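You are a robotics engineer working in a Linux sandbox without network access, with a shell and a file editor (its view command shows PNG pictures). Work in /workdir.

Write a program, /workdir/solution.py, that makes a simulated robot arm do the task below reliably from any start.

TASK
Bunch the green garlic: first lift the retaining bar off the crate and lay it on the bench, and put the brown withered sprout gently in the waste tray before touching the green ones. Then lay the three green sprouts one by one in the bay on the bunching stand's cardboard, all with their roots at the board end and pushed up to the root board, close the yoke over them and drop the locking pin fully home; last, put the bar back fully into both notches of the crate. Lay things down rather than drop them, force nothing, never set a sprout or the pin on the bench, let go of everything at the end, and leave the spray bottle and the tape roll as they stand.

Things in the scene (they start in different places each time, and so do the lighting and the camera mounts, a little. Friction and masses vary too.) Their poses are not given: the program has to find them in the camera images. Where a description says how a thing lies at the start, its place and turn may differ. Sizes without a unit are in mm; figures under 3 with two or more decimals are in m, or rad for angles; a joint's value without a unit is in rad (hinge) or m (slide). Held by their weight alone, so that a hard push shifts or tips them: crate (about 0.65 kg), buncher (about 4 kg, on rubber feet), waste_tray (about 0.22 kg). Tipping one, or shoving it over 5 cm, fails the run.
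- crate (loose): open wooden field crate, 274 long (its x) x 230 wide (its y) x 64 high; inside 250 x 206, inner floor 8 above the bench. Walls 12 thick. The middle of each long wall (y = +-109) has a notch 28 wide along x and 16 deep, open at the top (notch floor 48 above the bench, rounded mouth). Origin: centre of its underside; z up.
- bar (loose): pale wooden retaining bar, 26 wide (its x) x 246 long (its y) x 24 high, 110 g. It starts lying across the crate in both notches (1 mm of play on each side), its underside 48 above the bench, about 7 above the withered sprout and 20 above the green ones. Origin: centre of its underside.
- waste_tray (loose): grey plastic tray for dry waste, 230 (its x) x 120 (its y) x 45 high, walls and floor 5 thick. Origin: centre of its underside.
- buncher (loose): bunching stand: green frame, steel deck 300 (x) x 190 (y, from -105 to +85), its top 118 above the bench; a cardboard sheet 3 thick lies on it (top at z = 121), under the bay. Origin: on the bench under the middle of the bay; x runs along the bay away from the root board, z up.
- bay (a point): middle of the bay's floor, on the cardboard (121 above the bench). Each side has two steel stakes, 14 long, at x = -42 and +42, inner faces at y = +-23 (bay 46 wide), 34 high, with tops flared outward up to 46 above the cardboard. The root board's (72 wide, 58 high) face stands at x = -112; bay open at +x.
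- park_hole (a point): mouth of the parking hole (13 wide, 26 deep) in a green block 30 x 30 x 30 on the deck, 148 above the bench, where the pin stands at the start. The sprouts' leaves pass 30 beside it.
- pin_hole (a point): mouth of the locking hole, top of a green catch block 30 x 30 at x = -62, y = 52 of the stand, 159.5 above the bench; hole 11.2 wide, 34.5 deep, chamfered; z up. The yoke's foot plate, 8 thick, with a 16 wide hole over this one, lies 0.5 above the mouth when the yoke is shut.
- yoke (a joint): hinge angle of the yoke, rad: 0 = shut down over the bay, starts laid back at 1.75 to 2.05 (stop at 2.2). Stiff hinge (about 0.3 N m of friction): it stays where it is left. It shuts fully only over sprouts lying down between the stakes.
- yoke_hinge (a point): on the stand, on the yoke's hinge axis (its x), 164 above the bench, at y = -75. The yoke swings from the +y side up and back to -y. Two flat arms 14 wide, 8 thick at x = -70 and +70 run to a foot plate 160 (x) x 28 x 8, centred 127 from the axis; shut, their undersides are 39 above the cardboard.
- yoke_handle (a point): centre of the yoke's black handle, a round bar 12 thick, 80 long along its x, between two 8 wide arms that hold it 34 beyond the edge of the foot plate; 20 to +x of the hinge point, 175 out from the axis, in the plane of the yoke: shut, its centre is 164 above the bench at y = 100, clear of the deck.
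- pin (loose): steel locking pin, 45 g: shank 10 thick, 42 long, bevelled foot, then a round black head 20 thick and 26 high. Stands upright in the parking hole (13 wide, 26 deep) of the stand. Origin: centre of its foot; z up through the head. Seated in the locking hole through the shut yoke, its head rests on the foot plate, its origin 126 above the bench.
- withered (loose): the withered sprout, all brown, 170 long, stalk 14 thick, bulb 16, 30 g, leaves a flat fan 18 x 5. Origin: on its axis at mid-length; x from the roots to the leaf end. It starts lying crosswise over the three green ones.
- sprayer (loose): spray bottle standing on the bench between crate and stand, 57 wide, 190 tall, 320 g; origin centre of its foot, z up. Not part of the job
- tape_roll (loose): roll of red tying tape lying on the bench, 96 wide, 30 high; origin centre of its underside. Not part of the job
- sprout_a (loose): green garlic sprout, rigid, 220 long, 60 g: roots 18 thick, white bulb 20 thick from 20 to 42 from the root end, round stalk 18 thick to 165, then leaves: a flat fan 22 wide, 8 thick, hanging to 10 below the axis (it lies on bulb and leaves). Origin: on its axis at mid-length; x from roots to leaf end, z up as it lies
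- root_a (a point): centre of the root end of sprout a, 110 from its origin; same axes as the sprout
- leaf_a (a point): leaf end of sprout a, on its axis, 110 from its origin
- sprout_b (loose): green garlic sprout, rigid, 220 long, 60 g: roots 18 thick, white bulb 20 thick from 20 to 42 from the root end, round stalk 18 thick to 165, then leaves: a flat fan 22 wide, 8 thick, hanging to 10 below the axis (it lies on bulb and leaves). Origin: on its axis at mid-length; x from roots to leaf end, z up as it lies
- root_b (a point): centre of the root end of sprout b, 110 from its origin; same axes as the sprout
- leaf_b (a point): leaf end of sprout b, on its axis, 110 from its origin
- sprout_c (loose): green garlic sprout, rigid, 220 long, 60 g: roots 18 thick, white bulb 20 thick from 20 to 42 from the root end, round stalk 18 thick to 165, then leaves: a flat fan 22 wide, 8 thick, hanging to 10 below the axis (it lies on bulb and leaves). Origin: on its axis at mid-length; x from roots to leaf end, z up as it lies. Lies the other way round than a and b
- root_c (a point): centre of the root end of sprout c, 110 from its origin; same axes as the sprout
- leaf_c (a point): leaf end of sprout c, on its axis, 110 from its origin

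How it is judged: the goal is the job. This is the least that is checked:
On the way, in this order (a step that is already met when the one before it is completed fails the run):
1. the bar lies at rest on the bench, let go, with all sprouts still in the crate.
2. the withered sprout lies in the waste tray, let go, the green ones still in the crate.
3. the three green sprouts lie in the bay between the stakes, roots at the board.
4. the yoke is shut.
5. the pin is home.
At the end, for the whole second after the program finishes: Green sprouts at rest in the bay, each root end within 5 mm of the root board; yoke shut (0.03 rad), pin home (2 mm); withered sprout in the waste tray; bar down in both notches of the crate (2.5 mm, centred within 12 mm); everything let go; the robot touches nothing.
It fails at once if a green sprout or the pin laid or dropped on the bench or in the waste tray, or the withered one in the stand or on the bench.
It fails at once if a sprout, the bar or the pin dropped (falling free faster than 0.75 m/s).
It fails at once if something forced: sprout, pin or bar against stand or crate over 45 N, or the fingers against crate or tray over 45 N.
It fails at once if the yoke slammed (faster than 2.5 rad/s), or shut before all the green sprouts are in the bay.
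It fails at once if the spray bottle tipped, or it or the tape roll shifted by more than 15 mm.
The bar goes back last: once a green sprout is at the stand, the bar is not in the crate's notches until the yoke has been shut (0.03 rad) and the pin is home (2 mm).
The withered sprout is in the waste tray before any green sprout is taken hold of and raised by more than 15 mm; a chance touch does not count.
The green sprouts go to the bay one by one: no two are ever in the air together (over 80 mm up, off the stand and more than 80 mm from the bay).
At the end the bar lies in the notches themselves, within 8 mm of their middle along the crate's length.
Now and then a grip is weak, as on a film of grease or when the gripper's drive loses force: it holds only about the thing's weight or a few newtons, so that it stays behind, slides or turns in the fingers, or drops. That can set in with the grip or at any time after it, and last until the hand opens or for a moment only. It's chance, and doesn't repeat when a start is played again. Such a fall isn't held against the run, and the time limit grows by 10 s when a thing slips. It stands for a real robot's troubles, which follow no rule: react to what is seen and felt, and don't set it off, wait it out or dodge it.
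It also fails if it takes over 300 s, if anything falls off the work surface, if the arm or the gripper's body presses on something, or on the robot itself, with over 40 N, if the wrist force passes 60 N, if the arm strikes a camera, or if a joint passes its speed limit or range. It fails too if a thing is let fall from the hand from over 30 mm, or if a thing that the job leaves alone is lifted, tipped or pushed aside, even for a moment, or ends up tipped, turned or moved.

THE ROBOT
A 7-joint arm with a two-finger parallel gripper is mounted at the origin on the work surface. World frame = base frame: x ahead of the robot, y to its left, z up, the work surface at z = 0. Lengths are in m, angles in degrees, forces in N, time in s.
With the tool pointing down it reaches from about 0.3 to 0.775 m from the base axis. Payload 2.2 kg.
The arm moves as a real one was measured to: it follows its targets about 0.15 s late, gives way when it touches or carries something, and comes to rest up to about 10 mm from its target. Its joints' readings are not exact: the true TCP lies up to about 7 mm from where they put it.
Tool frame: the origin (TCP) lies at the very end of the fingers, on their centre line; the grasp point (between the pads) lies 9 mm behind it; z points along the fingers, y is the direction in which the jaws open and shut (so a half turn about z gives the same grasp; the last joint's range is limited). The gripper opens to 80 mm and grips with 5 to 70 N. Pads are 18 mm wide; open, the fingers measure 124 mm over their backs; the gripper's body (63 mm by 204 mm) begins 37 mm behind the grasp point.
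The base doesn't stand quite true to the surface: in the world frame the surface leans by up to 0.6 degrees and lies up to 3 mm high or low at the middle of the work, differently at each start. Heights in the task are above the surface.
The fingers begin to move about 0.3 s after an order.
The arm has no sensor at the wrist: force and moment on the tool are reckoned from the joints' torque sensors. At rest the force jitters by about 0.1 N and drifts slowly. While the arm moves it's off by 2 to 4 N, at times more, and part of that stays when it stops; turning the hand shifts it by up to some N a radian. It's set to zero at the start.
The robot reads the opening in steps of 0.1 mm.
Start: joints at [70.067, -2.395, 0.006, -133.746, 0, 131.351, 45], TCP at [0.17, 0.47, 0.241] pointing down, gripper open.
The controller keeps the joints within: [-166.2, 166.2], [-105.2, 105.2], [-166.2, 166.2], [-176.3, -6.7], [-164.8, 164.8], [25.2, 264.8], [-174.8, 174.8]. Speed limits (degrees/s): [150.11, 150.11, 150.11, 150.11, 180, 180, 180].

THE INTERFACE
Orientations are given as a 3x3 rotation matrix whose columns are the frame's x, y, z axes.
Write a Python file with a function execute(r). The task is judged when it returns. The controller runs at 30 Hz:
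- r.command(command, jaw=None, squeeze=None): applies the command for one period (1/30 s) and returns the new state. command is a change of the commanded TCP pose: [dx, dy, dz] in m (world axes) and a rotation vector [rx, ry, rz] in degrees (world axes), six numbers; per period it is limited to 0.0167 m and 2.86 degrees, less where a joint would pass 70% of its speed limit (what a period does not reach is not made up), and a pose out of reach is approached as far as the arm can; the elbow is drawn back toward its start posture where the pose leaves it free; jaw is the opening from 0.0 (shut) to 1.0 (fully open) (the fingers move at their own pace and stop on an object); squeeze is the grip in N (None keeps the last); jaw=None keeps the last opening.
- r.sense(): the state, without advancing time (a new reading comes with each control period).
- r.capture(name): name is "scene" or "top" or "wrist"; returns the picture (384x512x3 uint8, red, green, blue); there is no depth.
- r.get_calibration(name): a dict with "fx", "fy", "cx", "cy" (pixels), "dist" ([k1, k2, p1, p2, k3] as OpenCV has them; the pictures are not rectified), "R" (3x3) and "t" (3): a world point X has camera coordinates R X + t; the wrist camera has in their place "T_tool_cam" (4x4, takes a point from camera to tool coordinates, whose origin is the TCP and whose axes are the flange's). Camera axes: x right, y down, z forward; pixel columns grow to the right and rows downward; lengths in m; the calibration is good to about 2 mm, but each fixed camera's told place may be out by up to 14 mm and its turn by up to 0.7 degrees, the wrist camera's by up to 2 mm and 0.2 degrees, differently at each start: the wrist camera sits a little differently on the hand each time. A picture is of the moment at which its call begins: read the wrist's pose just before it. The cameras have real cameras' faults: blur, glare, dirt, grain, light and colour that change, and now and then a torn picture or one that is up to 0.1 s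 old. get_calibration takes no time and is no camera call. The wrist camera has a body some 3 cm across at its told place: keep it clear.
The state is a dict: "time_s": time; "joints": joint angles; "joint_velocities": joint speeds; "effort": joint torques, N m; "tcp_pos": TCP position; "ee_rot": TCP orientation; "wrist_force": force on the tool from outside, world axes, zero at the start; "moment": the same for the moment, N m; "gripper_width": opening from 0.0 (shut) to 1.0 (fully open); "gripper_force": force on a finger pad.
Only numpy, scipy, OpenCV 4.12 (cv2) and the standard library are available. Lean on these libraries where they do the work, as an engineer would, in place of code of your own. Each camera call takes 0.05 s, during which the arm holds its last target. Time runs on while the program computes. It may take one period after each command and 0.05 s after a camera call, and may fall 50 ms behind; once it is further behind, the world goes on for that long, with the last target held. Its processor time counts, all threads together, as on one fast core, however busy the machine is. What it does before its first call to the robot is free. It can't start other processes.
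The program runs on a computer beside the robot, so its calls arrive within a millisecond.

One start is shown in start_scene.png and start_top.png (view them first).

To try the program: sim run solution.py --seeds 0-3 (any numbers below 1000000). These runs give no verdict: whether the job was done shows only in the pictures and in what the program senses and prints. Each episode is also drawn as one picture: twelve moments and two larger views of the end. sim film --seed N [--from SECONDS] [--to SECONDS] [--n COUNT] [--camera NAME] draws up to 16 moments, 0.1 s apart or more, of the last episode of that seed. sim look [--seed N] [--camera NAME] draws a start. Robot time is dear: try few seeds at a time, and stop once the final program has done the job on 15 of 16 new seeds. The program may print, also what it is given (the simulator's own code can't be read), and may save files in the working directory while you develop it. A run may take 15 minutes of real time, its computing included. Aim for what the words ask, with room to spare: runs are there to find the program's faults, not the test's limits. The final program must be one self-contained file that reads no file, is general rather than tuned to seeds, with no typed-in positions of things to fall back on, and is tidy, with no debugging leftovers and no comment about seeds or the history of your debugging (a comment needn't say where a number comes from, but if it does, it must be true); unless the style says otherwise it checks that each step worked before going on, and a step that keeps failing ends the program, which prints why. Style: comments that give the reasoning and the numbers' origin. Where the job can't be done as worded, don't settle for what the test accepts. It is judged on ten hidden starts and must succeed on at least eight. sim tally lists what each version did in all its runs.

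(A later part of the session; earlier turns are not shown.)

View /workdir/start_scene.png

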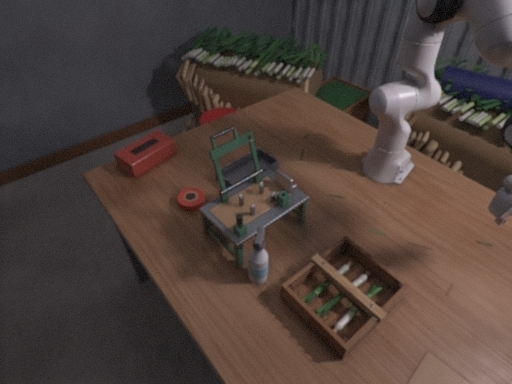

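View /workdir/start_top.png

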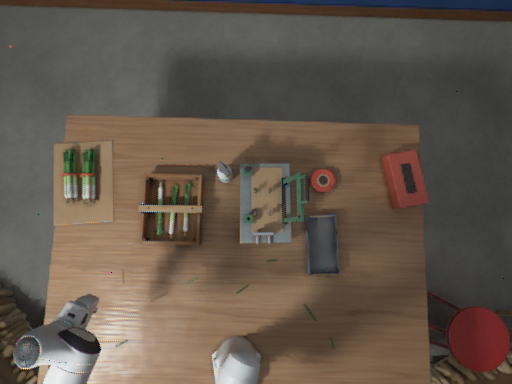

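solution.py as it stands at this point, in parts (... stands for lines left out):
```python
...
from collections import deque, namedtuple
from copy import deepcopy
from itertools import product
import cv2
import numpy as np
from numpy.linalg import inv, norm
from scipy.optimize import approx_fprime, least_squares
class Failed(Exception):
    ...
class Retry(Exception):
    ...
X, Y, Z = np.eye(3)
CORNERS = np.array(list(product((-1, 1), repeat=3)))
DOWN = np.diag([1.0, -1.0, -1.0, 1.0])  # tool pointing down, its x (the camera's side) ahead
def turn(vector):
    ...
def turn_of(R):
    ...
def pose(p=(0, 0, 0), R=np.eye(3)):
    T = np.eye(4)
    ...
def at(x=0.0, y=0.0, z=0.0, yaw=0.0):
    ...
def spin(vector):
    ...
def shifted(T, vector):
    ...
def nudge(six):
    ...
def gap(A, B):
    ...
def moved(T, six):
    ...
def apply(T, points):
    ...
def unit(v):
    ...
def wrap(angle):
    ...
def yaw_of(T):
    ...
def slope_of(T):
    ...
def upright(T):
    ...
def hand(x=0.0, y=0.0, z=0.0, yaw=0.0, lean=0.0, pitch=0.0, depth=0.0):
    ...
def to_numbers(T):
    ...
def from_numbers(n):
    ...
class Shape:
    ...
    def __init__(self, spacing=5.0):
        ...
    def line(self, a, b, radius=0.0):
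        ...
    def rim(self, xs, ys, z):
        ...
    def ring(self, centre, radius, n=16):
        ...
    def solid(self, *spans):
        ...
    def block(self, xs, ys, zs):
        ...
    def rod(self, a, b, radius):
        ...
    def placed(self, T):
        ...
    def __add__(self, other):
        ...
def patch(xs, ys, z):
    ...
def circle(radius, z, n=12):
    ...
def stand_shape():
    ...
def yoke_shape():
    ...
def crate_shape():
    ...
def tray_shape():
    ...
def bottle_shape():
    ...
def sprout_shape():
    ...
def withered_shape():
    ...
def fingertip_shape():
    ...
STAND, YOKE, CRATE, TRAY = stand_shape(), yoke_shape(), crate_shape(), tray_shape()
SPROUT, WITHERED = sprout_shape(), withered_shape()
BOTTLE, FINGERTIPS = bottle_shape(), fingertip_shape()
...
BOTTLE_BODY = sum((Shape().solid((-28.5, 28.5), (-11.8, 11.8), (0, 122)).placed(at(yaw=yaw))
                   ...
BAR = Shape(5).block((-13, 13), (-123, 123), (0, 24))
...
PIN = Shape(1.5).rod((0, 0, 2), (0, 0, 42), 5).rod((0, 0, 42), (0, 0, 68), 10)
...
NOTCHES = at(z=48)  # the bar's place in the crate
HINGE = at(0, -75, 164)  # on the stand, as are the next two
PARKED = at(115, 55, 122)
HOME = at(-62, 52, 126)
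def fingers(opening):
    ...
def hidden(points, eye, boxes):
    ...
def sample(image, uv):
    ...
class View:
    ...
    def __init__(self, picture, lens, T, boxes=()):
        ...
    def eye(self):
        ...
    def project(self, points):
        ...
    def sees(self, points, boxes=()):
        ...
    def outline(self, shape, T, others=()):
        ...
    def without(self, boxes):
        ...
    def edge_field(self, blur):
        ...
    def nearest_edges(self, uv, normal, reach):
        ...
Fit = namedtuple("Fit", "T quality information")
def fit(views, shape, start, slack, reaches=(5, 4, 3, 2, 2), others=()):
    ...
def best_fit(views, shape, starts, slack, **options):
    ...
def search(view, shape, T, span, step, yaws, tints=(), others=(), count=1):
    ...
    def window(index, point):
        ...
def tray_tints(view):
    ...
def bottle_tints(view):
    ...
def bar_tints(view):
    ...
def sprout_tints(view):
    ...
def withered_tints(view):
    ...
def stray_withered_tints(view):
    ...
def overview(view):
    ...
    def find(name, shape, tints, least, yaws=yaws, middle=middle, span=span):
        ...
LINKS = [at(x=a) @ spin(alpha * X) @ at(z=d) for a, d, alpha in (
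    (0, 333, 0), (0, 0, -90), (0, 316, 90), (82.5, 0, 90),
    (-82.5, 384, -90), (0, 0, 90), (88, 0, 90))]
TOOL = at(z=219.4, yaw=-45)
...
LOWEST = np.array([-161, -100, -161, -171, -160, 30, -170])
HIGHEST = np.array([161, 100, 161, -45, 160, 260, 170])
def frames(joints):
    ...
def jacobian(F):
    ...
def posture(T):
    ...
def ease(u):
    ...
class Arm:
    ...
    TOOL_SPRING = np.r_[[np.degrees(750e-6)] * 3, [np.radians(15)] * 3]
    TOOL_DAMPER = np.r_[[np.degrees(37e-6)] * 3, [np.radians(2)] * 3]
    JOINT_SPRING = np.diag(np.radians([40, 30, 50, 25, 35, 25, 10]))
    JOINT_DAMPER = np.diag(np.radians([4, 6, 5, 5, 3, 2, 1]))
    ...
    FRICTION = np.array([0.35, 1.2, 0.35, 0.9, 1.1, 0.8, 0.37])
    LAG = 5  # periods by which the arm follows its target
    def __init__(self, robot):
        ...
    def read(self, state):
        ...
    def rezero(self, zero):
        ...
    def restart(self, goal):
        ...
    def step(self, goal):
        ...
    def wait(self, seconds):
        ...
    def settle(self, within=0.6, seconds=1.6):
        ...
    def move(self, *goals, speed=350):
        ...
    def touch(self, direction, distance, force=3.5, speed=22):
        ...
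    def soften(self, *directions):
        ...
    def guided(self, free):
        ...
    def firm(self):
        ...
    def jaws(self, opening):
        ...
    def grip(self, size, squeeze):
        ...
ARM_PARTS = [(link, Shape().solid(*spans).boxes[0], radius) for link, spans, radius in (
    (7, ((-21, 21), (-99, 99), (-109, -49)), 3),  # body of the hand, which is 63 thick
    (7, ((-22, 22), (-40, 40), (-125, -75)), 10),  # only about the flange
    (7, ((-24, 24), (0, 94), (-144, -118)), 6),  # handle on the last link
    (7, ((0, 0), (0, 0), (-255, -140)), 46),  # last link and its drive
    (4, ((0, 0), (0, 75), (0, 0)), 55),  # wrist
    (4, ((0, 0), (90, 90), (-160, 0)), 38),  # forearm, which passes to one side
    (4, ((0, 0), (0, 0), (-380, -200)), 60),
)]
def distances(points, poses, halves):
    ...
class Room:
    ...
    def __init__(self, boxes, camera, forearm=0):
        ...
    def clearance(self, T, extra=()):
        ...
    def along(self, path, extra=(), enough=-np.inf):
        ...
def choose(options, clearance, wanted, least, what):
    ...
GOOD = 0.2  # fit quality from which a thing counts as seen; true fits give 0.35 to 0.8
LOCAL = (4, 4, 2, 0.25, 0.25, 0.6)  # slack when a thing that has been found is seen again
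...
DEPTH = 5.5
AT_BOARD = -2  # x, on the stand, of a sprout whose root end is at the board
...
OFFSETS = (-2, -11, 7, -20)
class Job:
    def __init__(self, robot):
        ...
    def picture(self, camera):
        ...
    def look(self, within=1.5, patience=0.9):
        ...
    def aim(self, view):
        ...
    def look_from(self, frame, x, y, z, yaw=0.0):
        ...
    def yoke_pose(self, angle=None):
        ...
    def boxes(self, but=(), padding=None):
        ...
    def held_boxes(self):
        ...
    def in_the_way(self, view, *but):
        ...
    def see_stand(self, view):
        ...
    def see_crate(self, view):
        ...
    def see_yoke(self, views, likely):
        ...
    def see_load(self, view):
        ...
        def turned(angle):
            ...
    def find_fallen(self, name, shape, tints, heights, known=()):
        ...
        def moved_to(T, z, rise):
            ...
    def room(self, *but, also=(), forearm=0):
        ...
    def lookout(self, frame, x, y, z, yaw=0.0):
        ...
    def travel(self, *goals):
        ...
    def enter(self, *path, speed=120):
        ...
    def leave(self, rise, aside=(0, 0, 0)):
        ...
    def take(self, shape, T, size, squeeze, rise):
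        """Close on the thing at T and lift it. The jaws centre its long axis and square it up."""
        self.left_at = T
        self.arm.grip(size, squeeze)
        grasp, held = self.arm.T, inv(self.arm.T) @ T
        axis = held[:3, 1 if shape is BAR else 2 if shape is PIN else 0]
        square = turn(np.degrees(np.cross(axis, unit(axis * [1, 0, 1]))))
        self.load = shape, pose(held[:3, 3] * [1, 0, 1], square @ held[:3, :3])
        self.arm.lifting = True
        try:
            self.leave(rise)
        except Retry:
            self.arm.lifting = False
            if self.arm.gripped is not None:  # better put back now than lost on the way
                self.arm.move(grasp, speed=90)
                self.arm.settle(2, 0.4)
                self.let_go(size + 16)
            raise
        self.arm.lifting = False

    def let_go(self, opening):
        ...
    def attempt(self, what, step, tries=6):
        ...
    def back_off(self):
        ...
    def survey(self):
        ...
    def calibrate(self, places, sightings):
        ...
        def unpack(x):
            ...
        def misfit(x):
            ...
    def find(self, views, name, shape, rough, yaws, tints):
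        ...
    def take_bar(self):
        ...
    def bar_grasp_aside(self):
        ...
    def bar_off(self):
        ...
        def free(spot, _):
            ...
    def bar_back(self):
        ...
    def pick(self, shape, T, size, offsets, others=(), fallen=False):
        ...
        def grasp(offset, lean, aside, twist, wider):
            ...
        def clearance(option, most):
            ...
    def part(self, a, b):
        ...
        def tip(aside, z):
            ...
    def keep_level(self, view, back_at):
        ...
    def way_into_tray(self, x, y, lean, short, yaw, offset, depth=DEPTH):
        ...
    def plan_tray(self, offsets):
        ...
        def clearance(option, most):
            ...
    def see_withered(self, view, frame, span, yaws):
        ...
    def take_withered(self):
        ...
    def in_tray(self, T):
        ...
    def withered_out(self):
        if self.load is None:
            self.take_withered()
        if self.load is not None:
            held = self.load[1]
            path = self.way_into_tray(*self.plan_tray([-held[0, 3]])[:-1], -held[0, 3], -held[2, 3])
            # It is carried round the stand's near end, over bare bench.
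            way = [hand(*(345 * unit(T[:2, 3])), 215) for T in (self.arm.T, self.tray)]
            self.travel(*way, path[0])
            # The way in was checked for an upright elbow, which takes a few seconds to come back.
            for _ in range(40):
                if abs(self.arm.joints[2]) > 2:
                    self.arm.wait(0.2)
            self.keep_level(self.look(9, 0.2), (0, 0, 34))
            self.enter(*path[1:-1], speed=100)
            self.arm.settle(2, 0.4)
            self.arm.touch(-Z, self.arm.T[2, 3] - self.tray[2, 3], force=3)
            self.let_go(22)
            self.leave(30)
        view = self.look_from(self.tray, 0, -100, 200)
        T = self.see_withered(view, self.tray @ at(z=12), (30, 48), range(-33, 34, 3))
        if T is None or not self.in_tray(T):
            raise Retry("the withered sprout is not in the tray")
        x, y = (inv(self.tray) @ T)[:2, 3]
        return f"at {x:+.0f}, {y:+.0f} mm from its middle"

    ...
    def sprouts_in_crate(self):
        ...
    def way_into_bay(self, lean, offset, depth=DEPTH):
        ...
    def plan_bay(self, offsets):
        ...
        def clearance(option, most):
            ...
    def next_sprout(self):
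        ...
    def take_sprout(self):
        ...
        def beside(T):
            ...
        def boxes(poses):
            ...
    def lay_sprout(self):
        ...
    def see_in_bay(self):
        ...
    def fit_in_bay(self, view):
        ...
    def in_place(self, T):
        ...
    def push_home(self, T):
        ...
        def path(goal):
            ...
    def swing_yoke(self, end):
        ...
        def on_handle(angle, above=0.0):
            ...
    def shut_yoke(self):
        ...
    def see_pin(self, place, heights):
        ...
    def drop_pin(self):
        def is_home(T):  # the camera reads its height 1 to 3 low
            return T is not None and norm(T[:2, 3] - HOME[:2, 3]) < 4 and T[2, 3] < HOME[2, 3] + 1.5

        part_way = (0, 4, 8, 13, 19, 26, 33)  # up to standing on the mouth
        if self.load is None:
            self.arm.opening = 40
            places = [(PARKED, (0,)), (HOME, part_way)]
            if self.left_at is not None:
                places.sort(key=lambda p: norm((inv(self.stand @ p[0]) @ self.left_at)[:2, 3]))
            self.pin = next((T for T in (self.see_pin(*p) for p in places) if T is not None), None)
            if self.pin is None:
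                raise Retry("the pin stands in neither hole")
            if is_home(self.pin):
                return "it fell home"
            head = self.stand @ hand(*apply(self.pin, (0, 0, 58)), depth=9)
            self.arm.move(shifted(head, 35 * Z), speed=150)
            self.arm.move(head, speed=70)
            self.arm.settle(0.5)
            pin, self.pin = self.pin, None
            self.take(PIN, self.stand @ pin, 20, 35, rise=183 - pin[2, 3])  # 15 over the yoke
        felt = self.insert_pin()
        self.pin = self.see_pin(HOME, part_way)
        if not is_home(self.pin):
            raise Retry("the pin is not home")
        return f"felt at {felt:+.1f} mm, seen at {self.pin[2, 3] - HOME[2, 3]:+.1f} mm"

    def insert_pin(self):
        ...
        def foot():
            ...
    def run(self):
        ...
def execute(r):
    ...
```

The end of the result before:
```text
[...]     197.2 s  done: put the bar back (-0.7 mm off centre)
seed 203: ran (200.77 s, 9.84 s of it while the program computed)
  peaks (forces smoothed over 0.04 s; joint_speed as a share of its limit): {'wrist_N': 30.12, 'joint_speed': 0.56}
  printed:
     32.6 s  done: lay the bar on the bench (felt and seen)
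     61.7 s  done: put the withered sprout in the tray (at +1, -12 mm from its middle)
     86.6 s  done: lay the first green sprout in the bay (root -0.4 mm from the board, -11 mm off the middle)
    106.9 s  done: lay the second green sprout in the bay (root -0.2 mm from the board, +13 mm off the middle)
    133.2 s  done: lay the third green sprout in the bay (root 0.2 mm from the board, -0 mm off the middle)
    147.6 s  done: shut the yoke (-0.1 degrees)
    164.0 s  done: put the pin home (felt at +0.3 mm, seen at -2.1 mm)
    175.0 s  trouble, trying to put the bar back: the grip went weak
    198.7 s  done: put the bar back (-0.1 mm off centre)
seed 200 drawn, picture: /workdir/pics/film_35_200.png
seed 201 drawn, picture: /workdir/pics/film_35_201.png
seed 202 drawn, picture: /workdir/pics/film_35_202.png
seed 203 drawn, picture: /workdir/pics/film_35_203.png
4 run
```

```bash
cd /workdir && sim tally | tail -4; sim film --seed 203 --from 173.6 --to 176.6 --n 16 --camera wrist
```

View /workdir/pics/film_35_203.png

```text
version 4, dev/rec.py: 3 runs, on seeds 3; peak wrist force 12 N, highest fall 1 mm, largest shift of a thing to be left alone 0 mm
version 5, dev/rec.py: 4 runs, on seeds 3-6; peak wrist force 16 N, highest fall 4 mm, largest shift of a thing to be left alone 0 mm
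version 6, dev/inj.py: 10 runs, on seeds 22-25,104,124,131,133; peak wrist force 20 N, highest fall 202 mm, largest shift of a thing to be left alone 0 mm
version 7, solution.py as it stands: 4 runs, on seeds 200-203; peak wrist force 30 N, highest fall 15 mm, largest shift of a thing to be left alone 0 mm
picture: /workdir/pics/part_6_203.png
```

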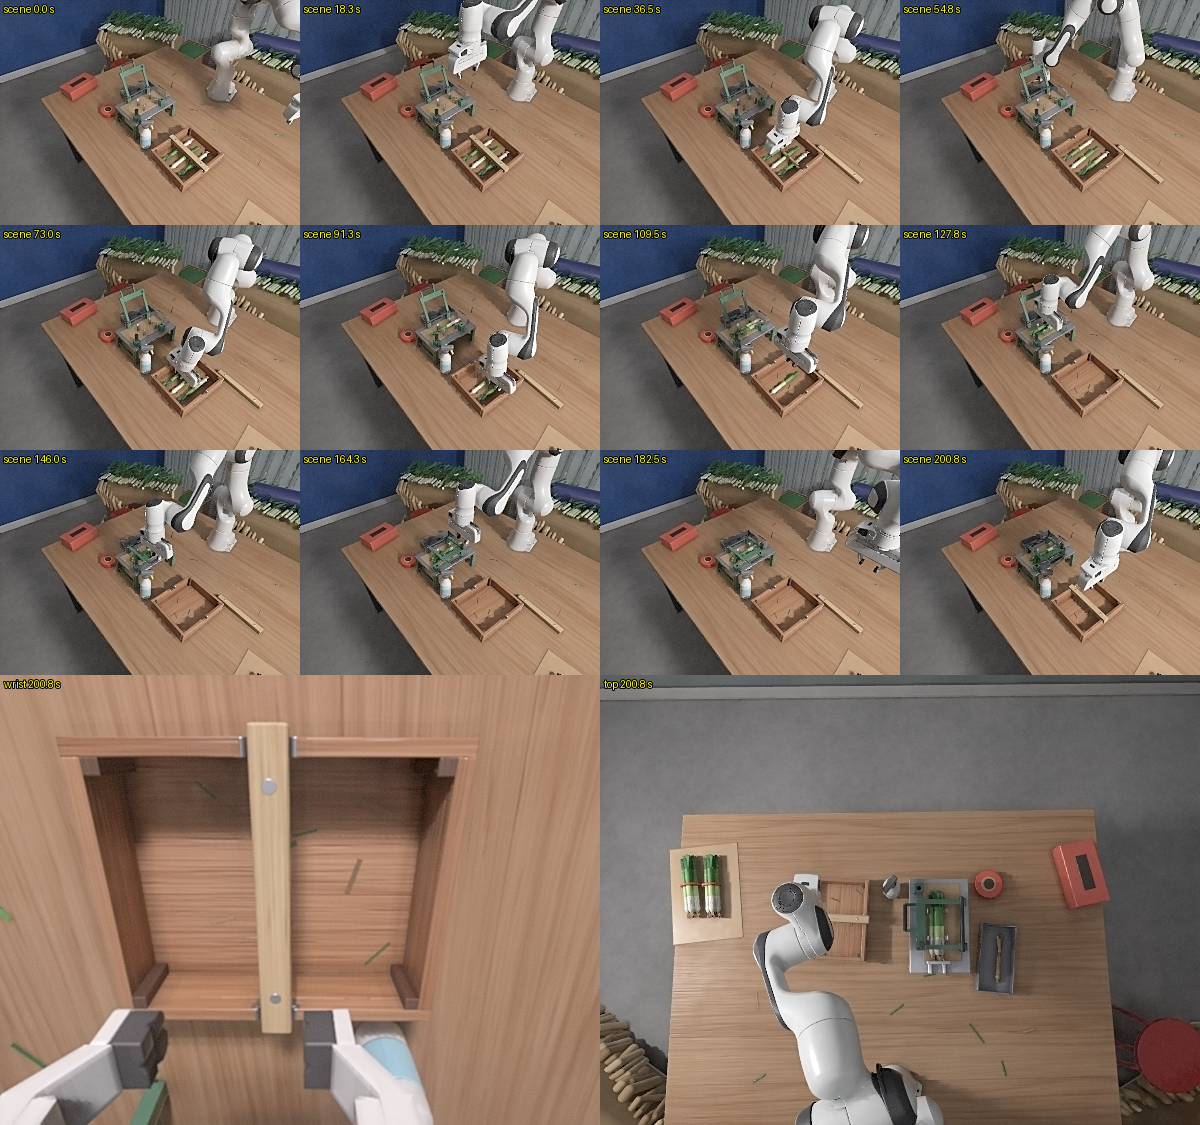

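```bash
cd /workdir && sim film --seed 203 --from 172.6 --to 175.2 --n 16 --camera wrist; grep -n "scene" dev/*.py | head -5; python3 dev/show.py 48007 c 106 109.5
```

View /workdir/pics/part_7_203.png

View /workdir/m2.png

```text
picture: /workdir/pics/part_7_203.png
dev/g1.py:8:    cal={n:r.get_calibration(n) for n in('scene','top','wrist')}; print(cal)
dev/g1.py:23:    for i in range(3): shot('top'); shot('scene')
dev/g1.py:28:    shot('top');shot('scene')
dev/g2.py:7:    cal={n:r.get_calibration(n) for n in('scene','top','wrist')}
dev/g2.py:29:    for i in range(3): shot('top'); shot('scene')
```

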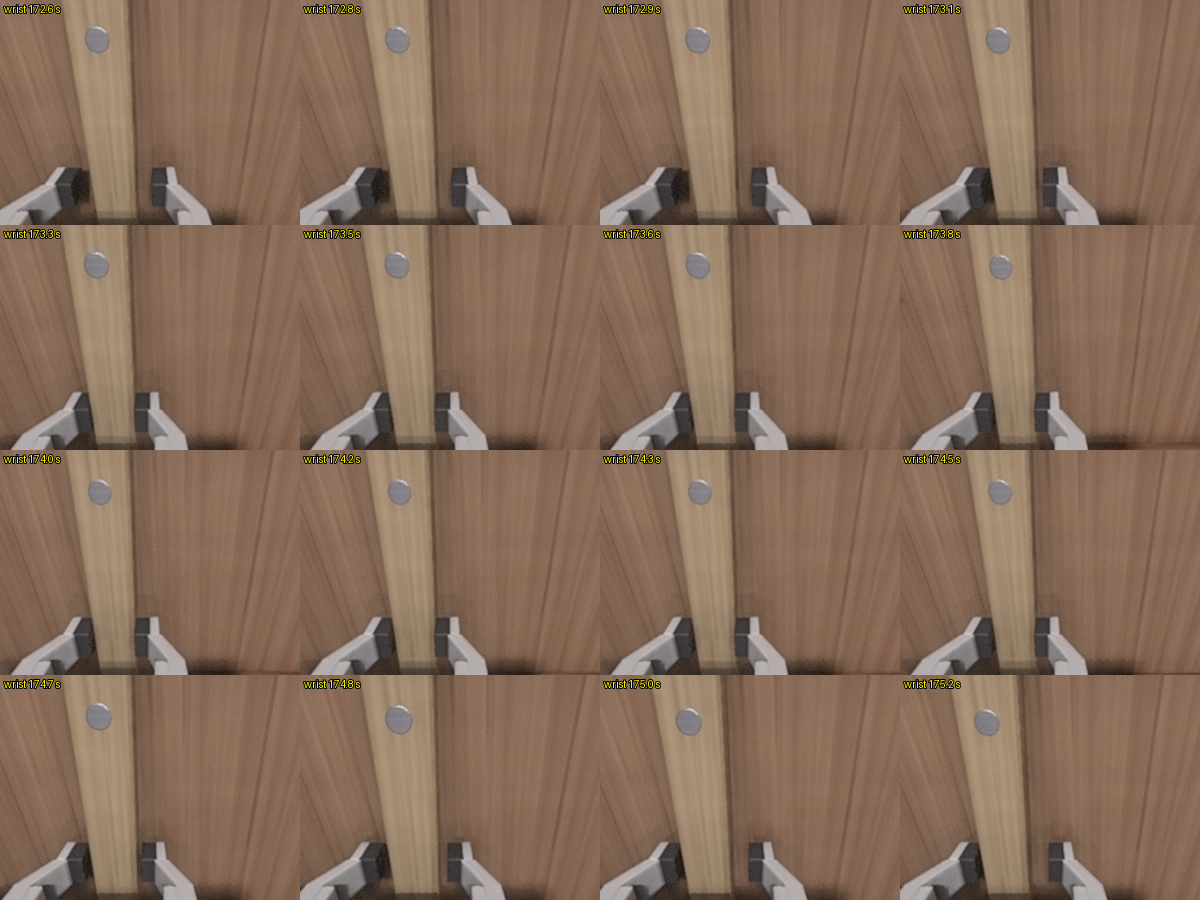

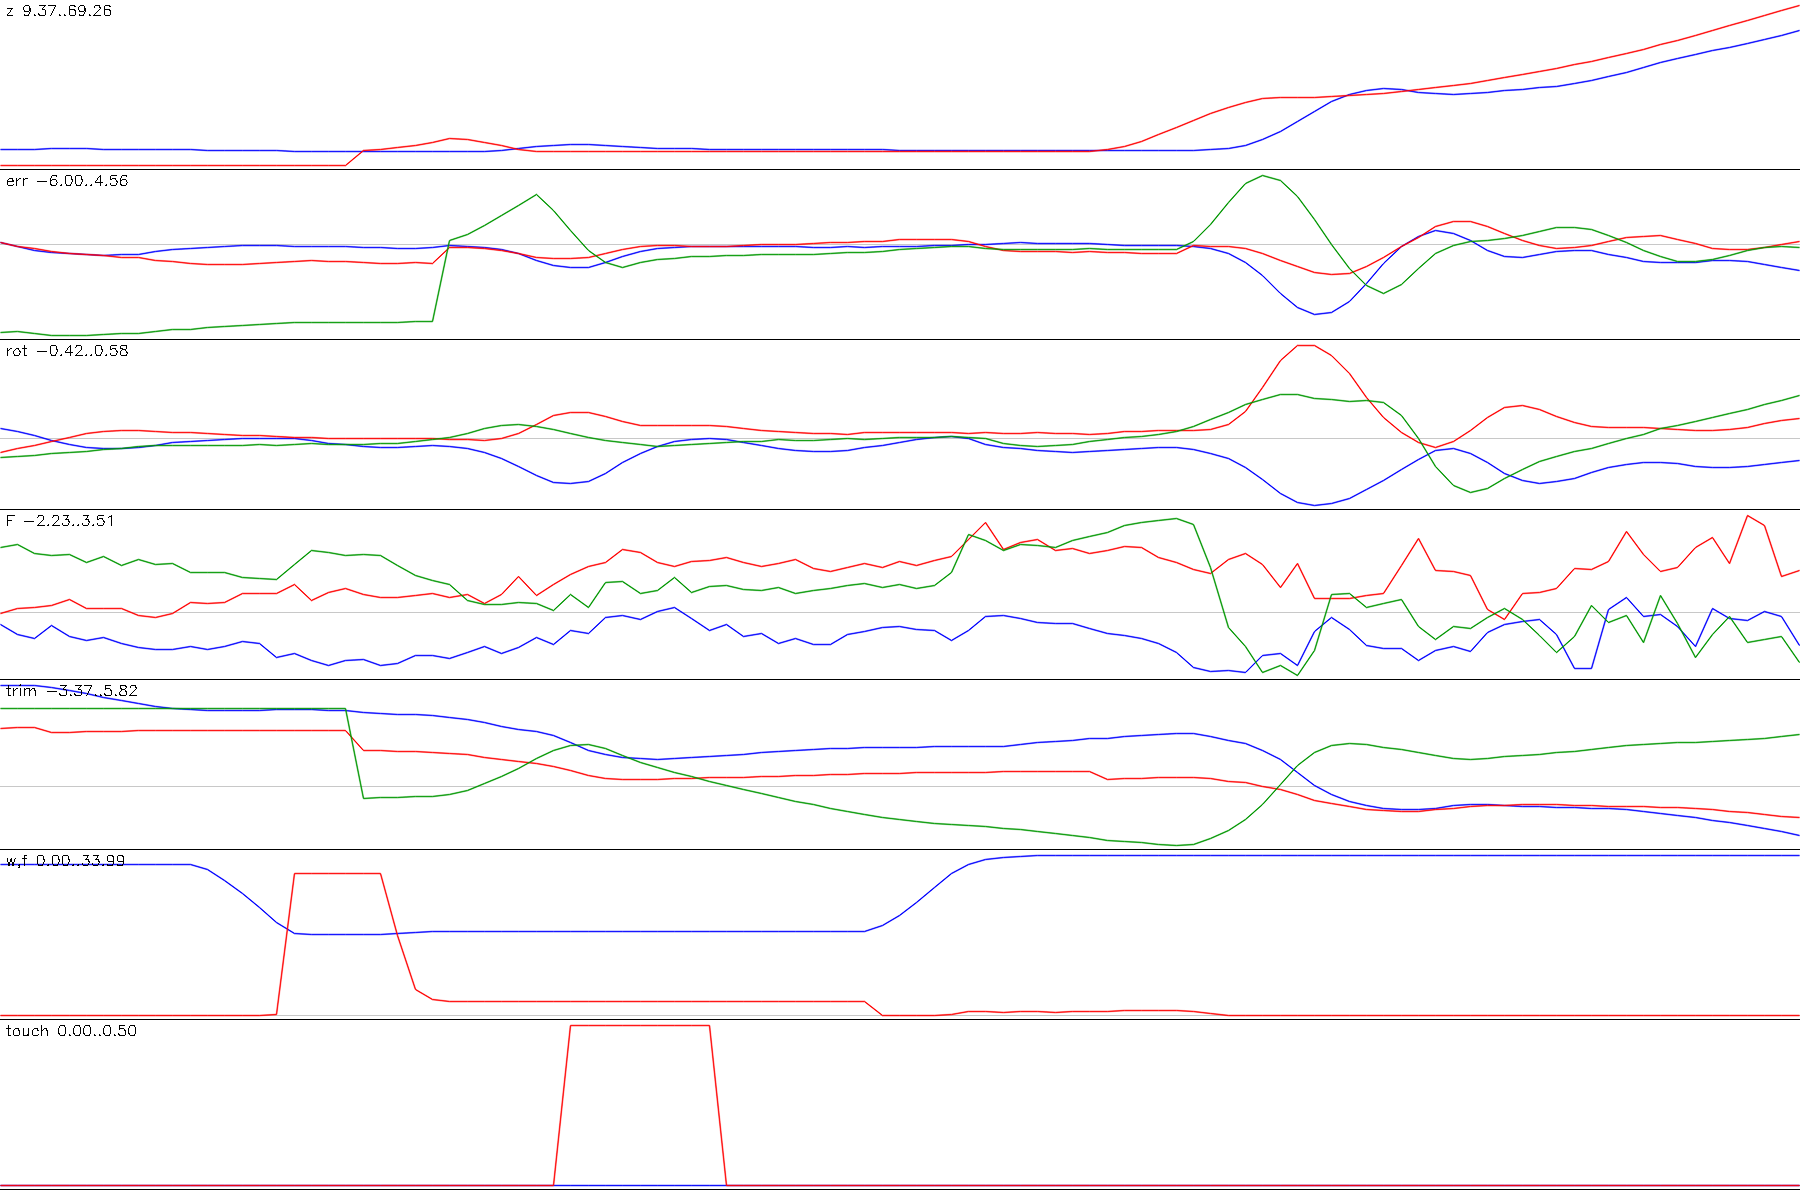

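```bash
cd /workdir && cat > dev/e20.py <<'E'
exec(open('dev/ed.py').read())
rep('''                self.arm.move(grasp, speed=90)
                self.arm.settle(2, 0.4)
''','''                self.arm.wait(0.2)
                self.arm.touch(-Z, self.arm.T[2, 3] - grasp[2, 3], speed=30)  # it may have slid
''')
rep('''        def is_home(T):  # the camera reads its height 1 to 3 low
            return T is not None and norm(T[:2, 3] - HOME[:2, 3]) < 4 and T[2, 3] < HOME[2, 3] + 1.5''','''        def is_home(T):  # for a pin felt to be home, the camera reads from 3.3 low to 1.2 high
            return T is not None and norm(T[:2, 3] - HOME[:2, 3]) < 4 and T[2, 3] < HOME[2, 3] + 2''')
save()
E
python3 dev/e20.py; python3 - <<'E'
import pickle,glob,numpy as np
d=pickle.load(open(sorted(glob.glob('/workdir/dev/d/s_*.pkl'))[0],'rb'))
c=d['cal'] if isinstance(d,dict) and 'cal' in d else d[0]
for n in('scene','top'):print(n,-np.array(c[n]['R']).T@np.array(c[n]['t']))
E
cat >> dev/rec.py <<'E'
    L=REC['log'];F=np.array([norm(l[3]) for l in L]);print('peaks',[(round(L[i][0],1),round(F[i],1),L[i][8]) for i in range(len(F)) if F[i]>12 and F[i]==F[max(0,i-30):i+30].max()])
E
sim run dev/rec.py --seeds 203
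```

```text
scene [1.08685222 0.4959808  0.87945868]
top [ 0.46594773 -0.02318339  1.37544624]
seed 203: ran (184.79 s, 9.29 s of it while the program computed)
  peaks (forces smoothed over 0.04 s; joint_speed as a share of its limit): {'wrist_N': 9.42, 'joint_speed': 0.45}
  printed:
     32.4 s  done: lay the bar on the bench (felt and seen)
     61.4 s  done: put the withered sprout in the tray (at +2, -11 mm from its middle)
     86.2 s  done: lay the first green sprout in the bay (root -0.2 mm from the board, -14 mm off the middle)
    106.7 s  done: lay the second green sprout in the bay (root 0.6 mm from the board, +11 mm off the middle)
    133.3 s  done: lay the third green sprout in the bay (root 0.7 mm from the board, -0 mm off the middle)
    147.6 s  done: shut the yoke (0.0 degrees)
    164.1 s  done: put the pin home (felt at +0.7 mm, seen at -2.1 mm)
    182.6 s  done: put the bar back (+1.3 mm off centre)
    rec 3838 zero [ 0.   -0.85 -0.52 -1.72  1.05  0.91  1.69] stand moved [-0.04  1.98  0.73  0.36 -0.31  0.09] crate moved [-2.78  1.11  1.59 -0.1   0.02  0.12]
    peaks [(71.5, np.float64(14.0), 'touch'), (93.0, np.float64(12.1), 'touch'), (116.2, np.float64(14.0), 'wait'), (179.3, np.float64(19.4), 'touch')]
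seed 203 drawn, picture: /workdir/pics/film_36_203.png
1 run
```

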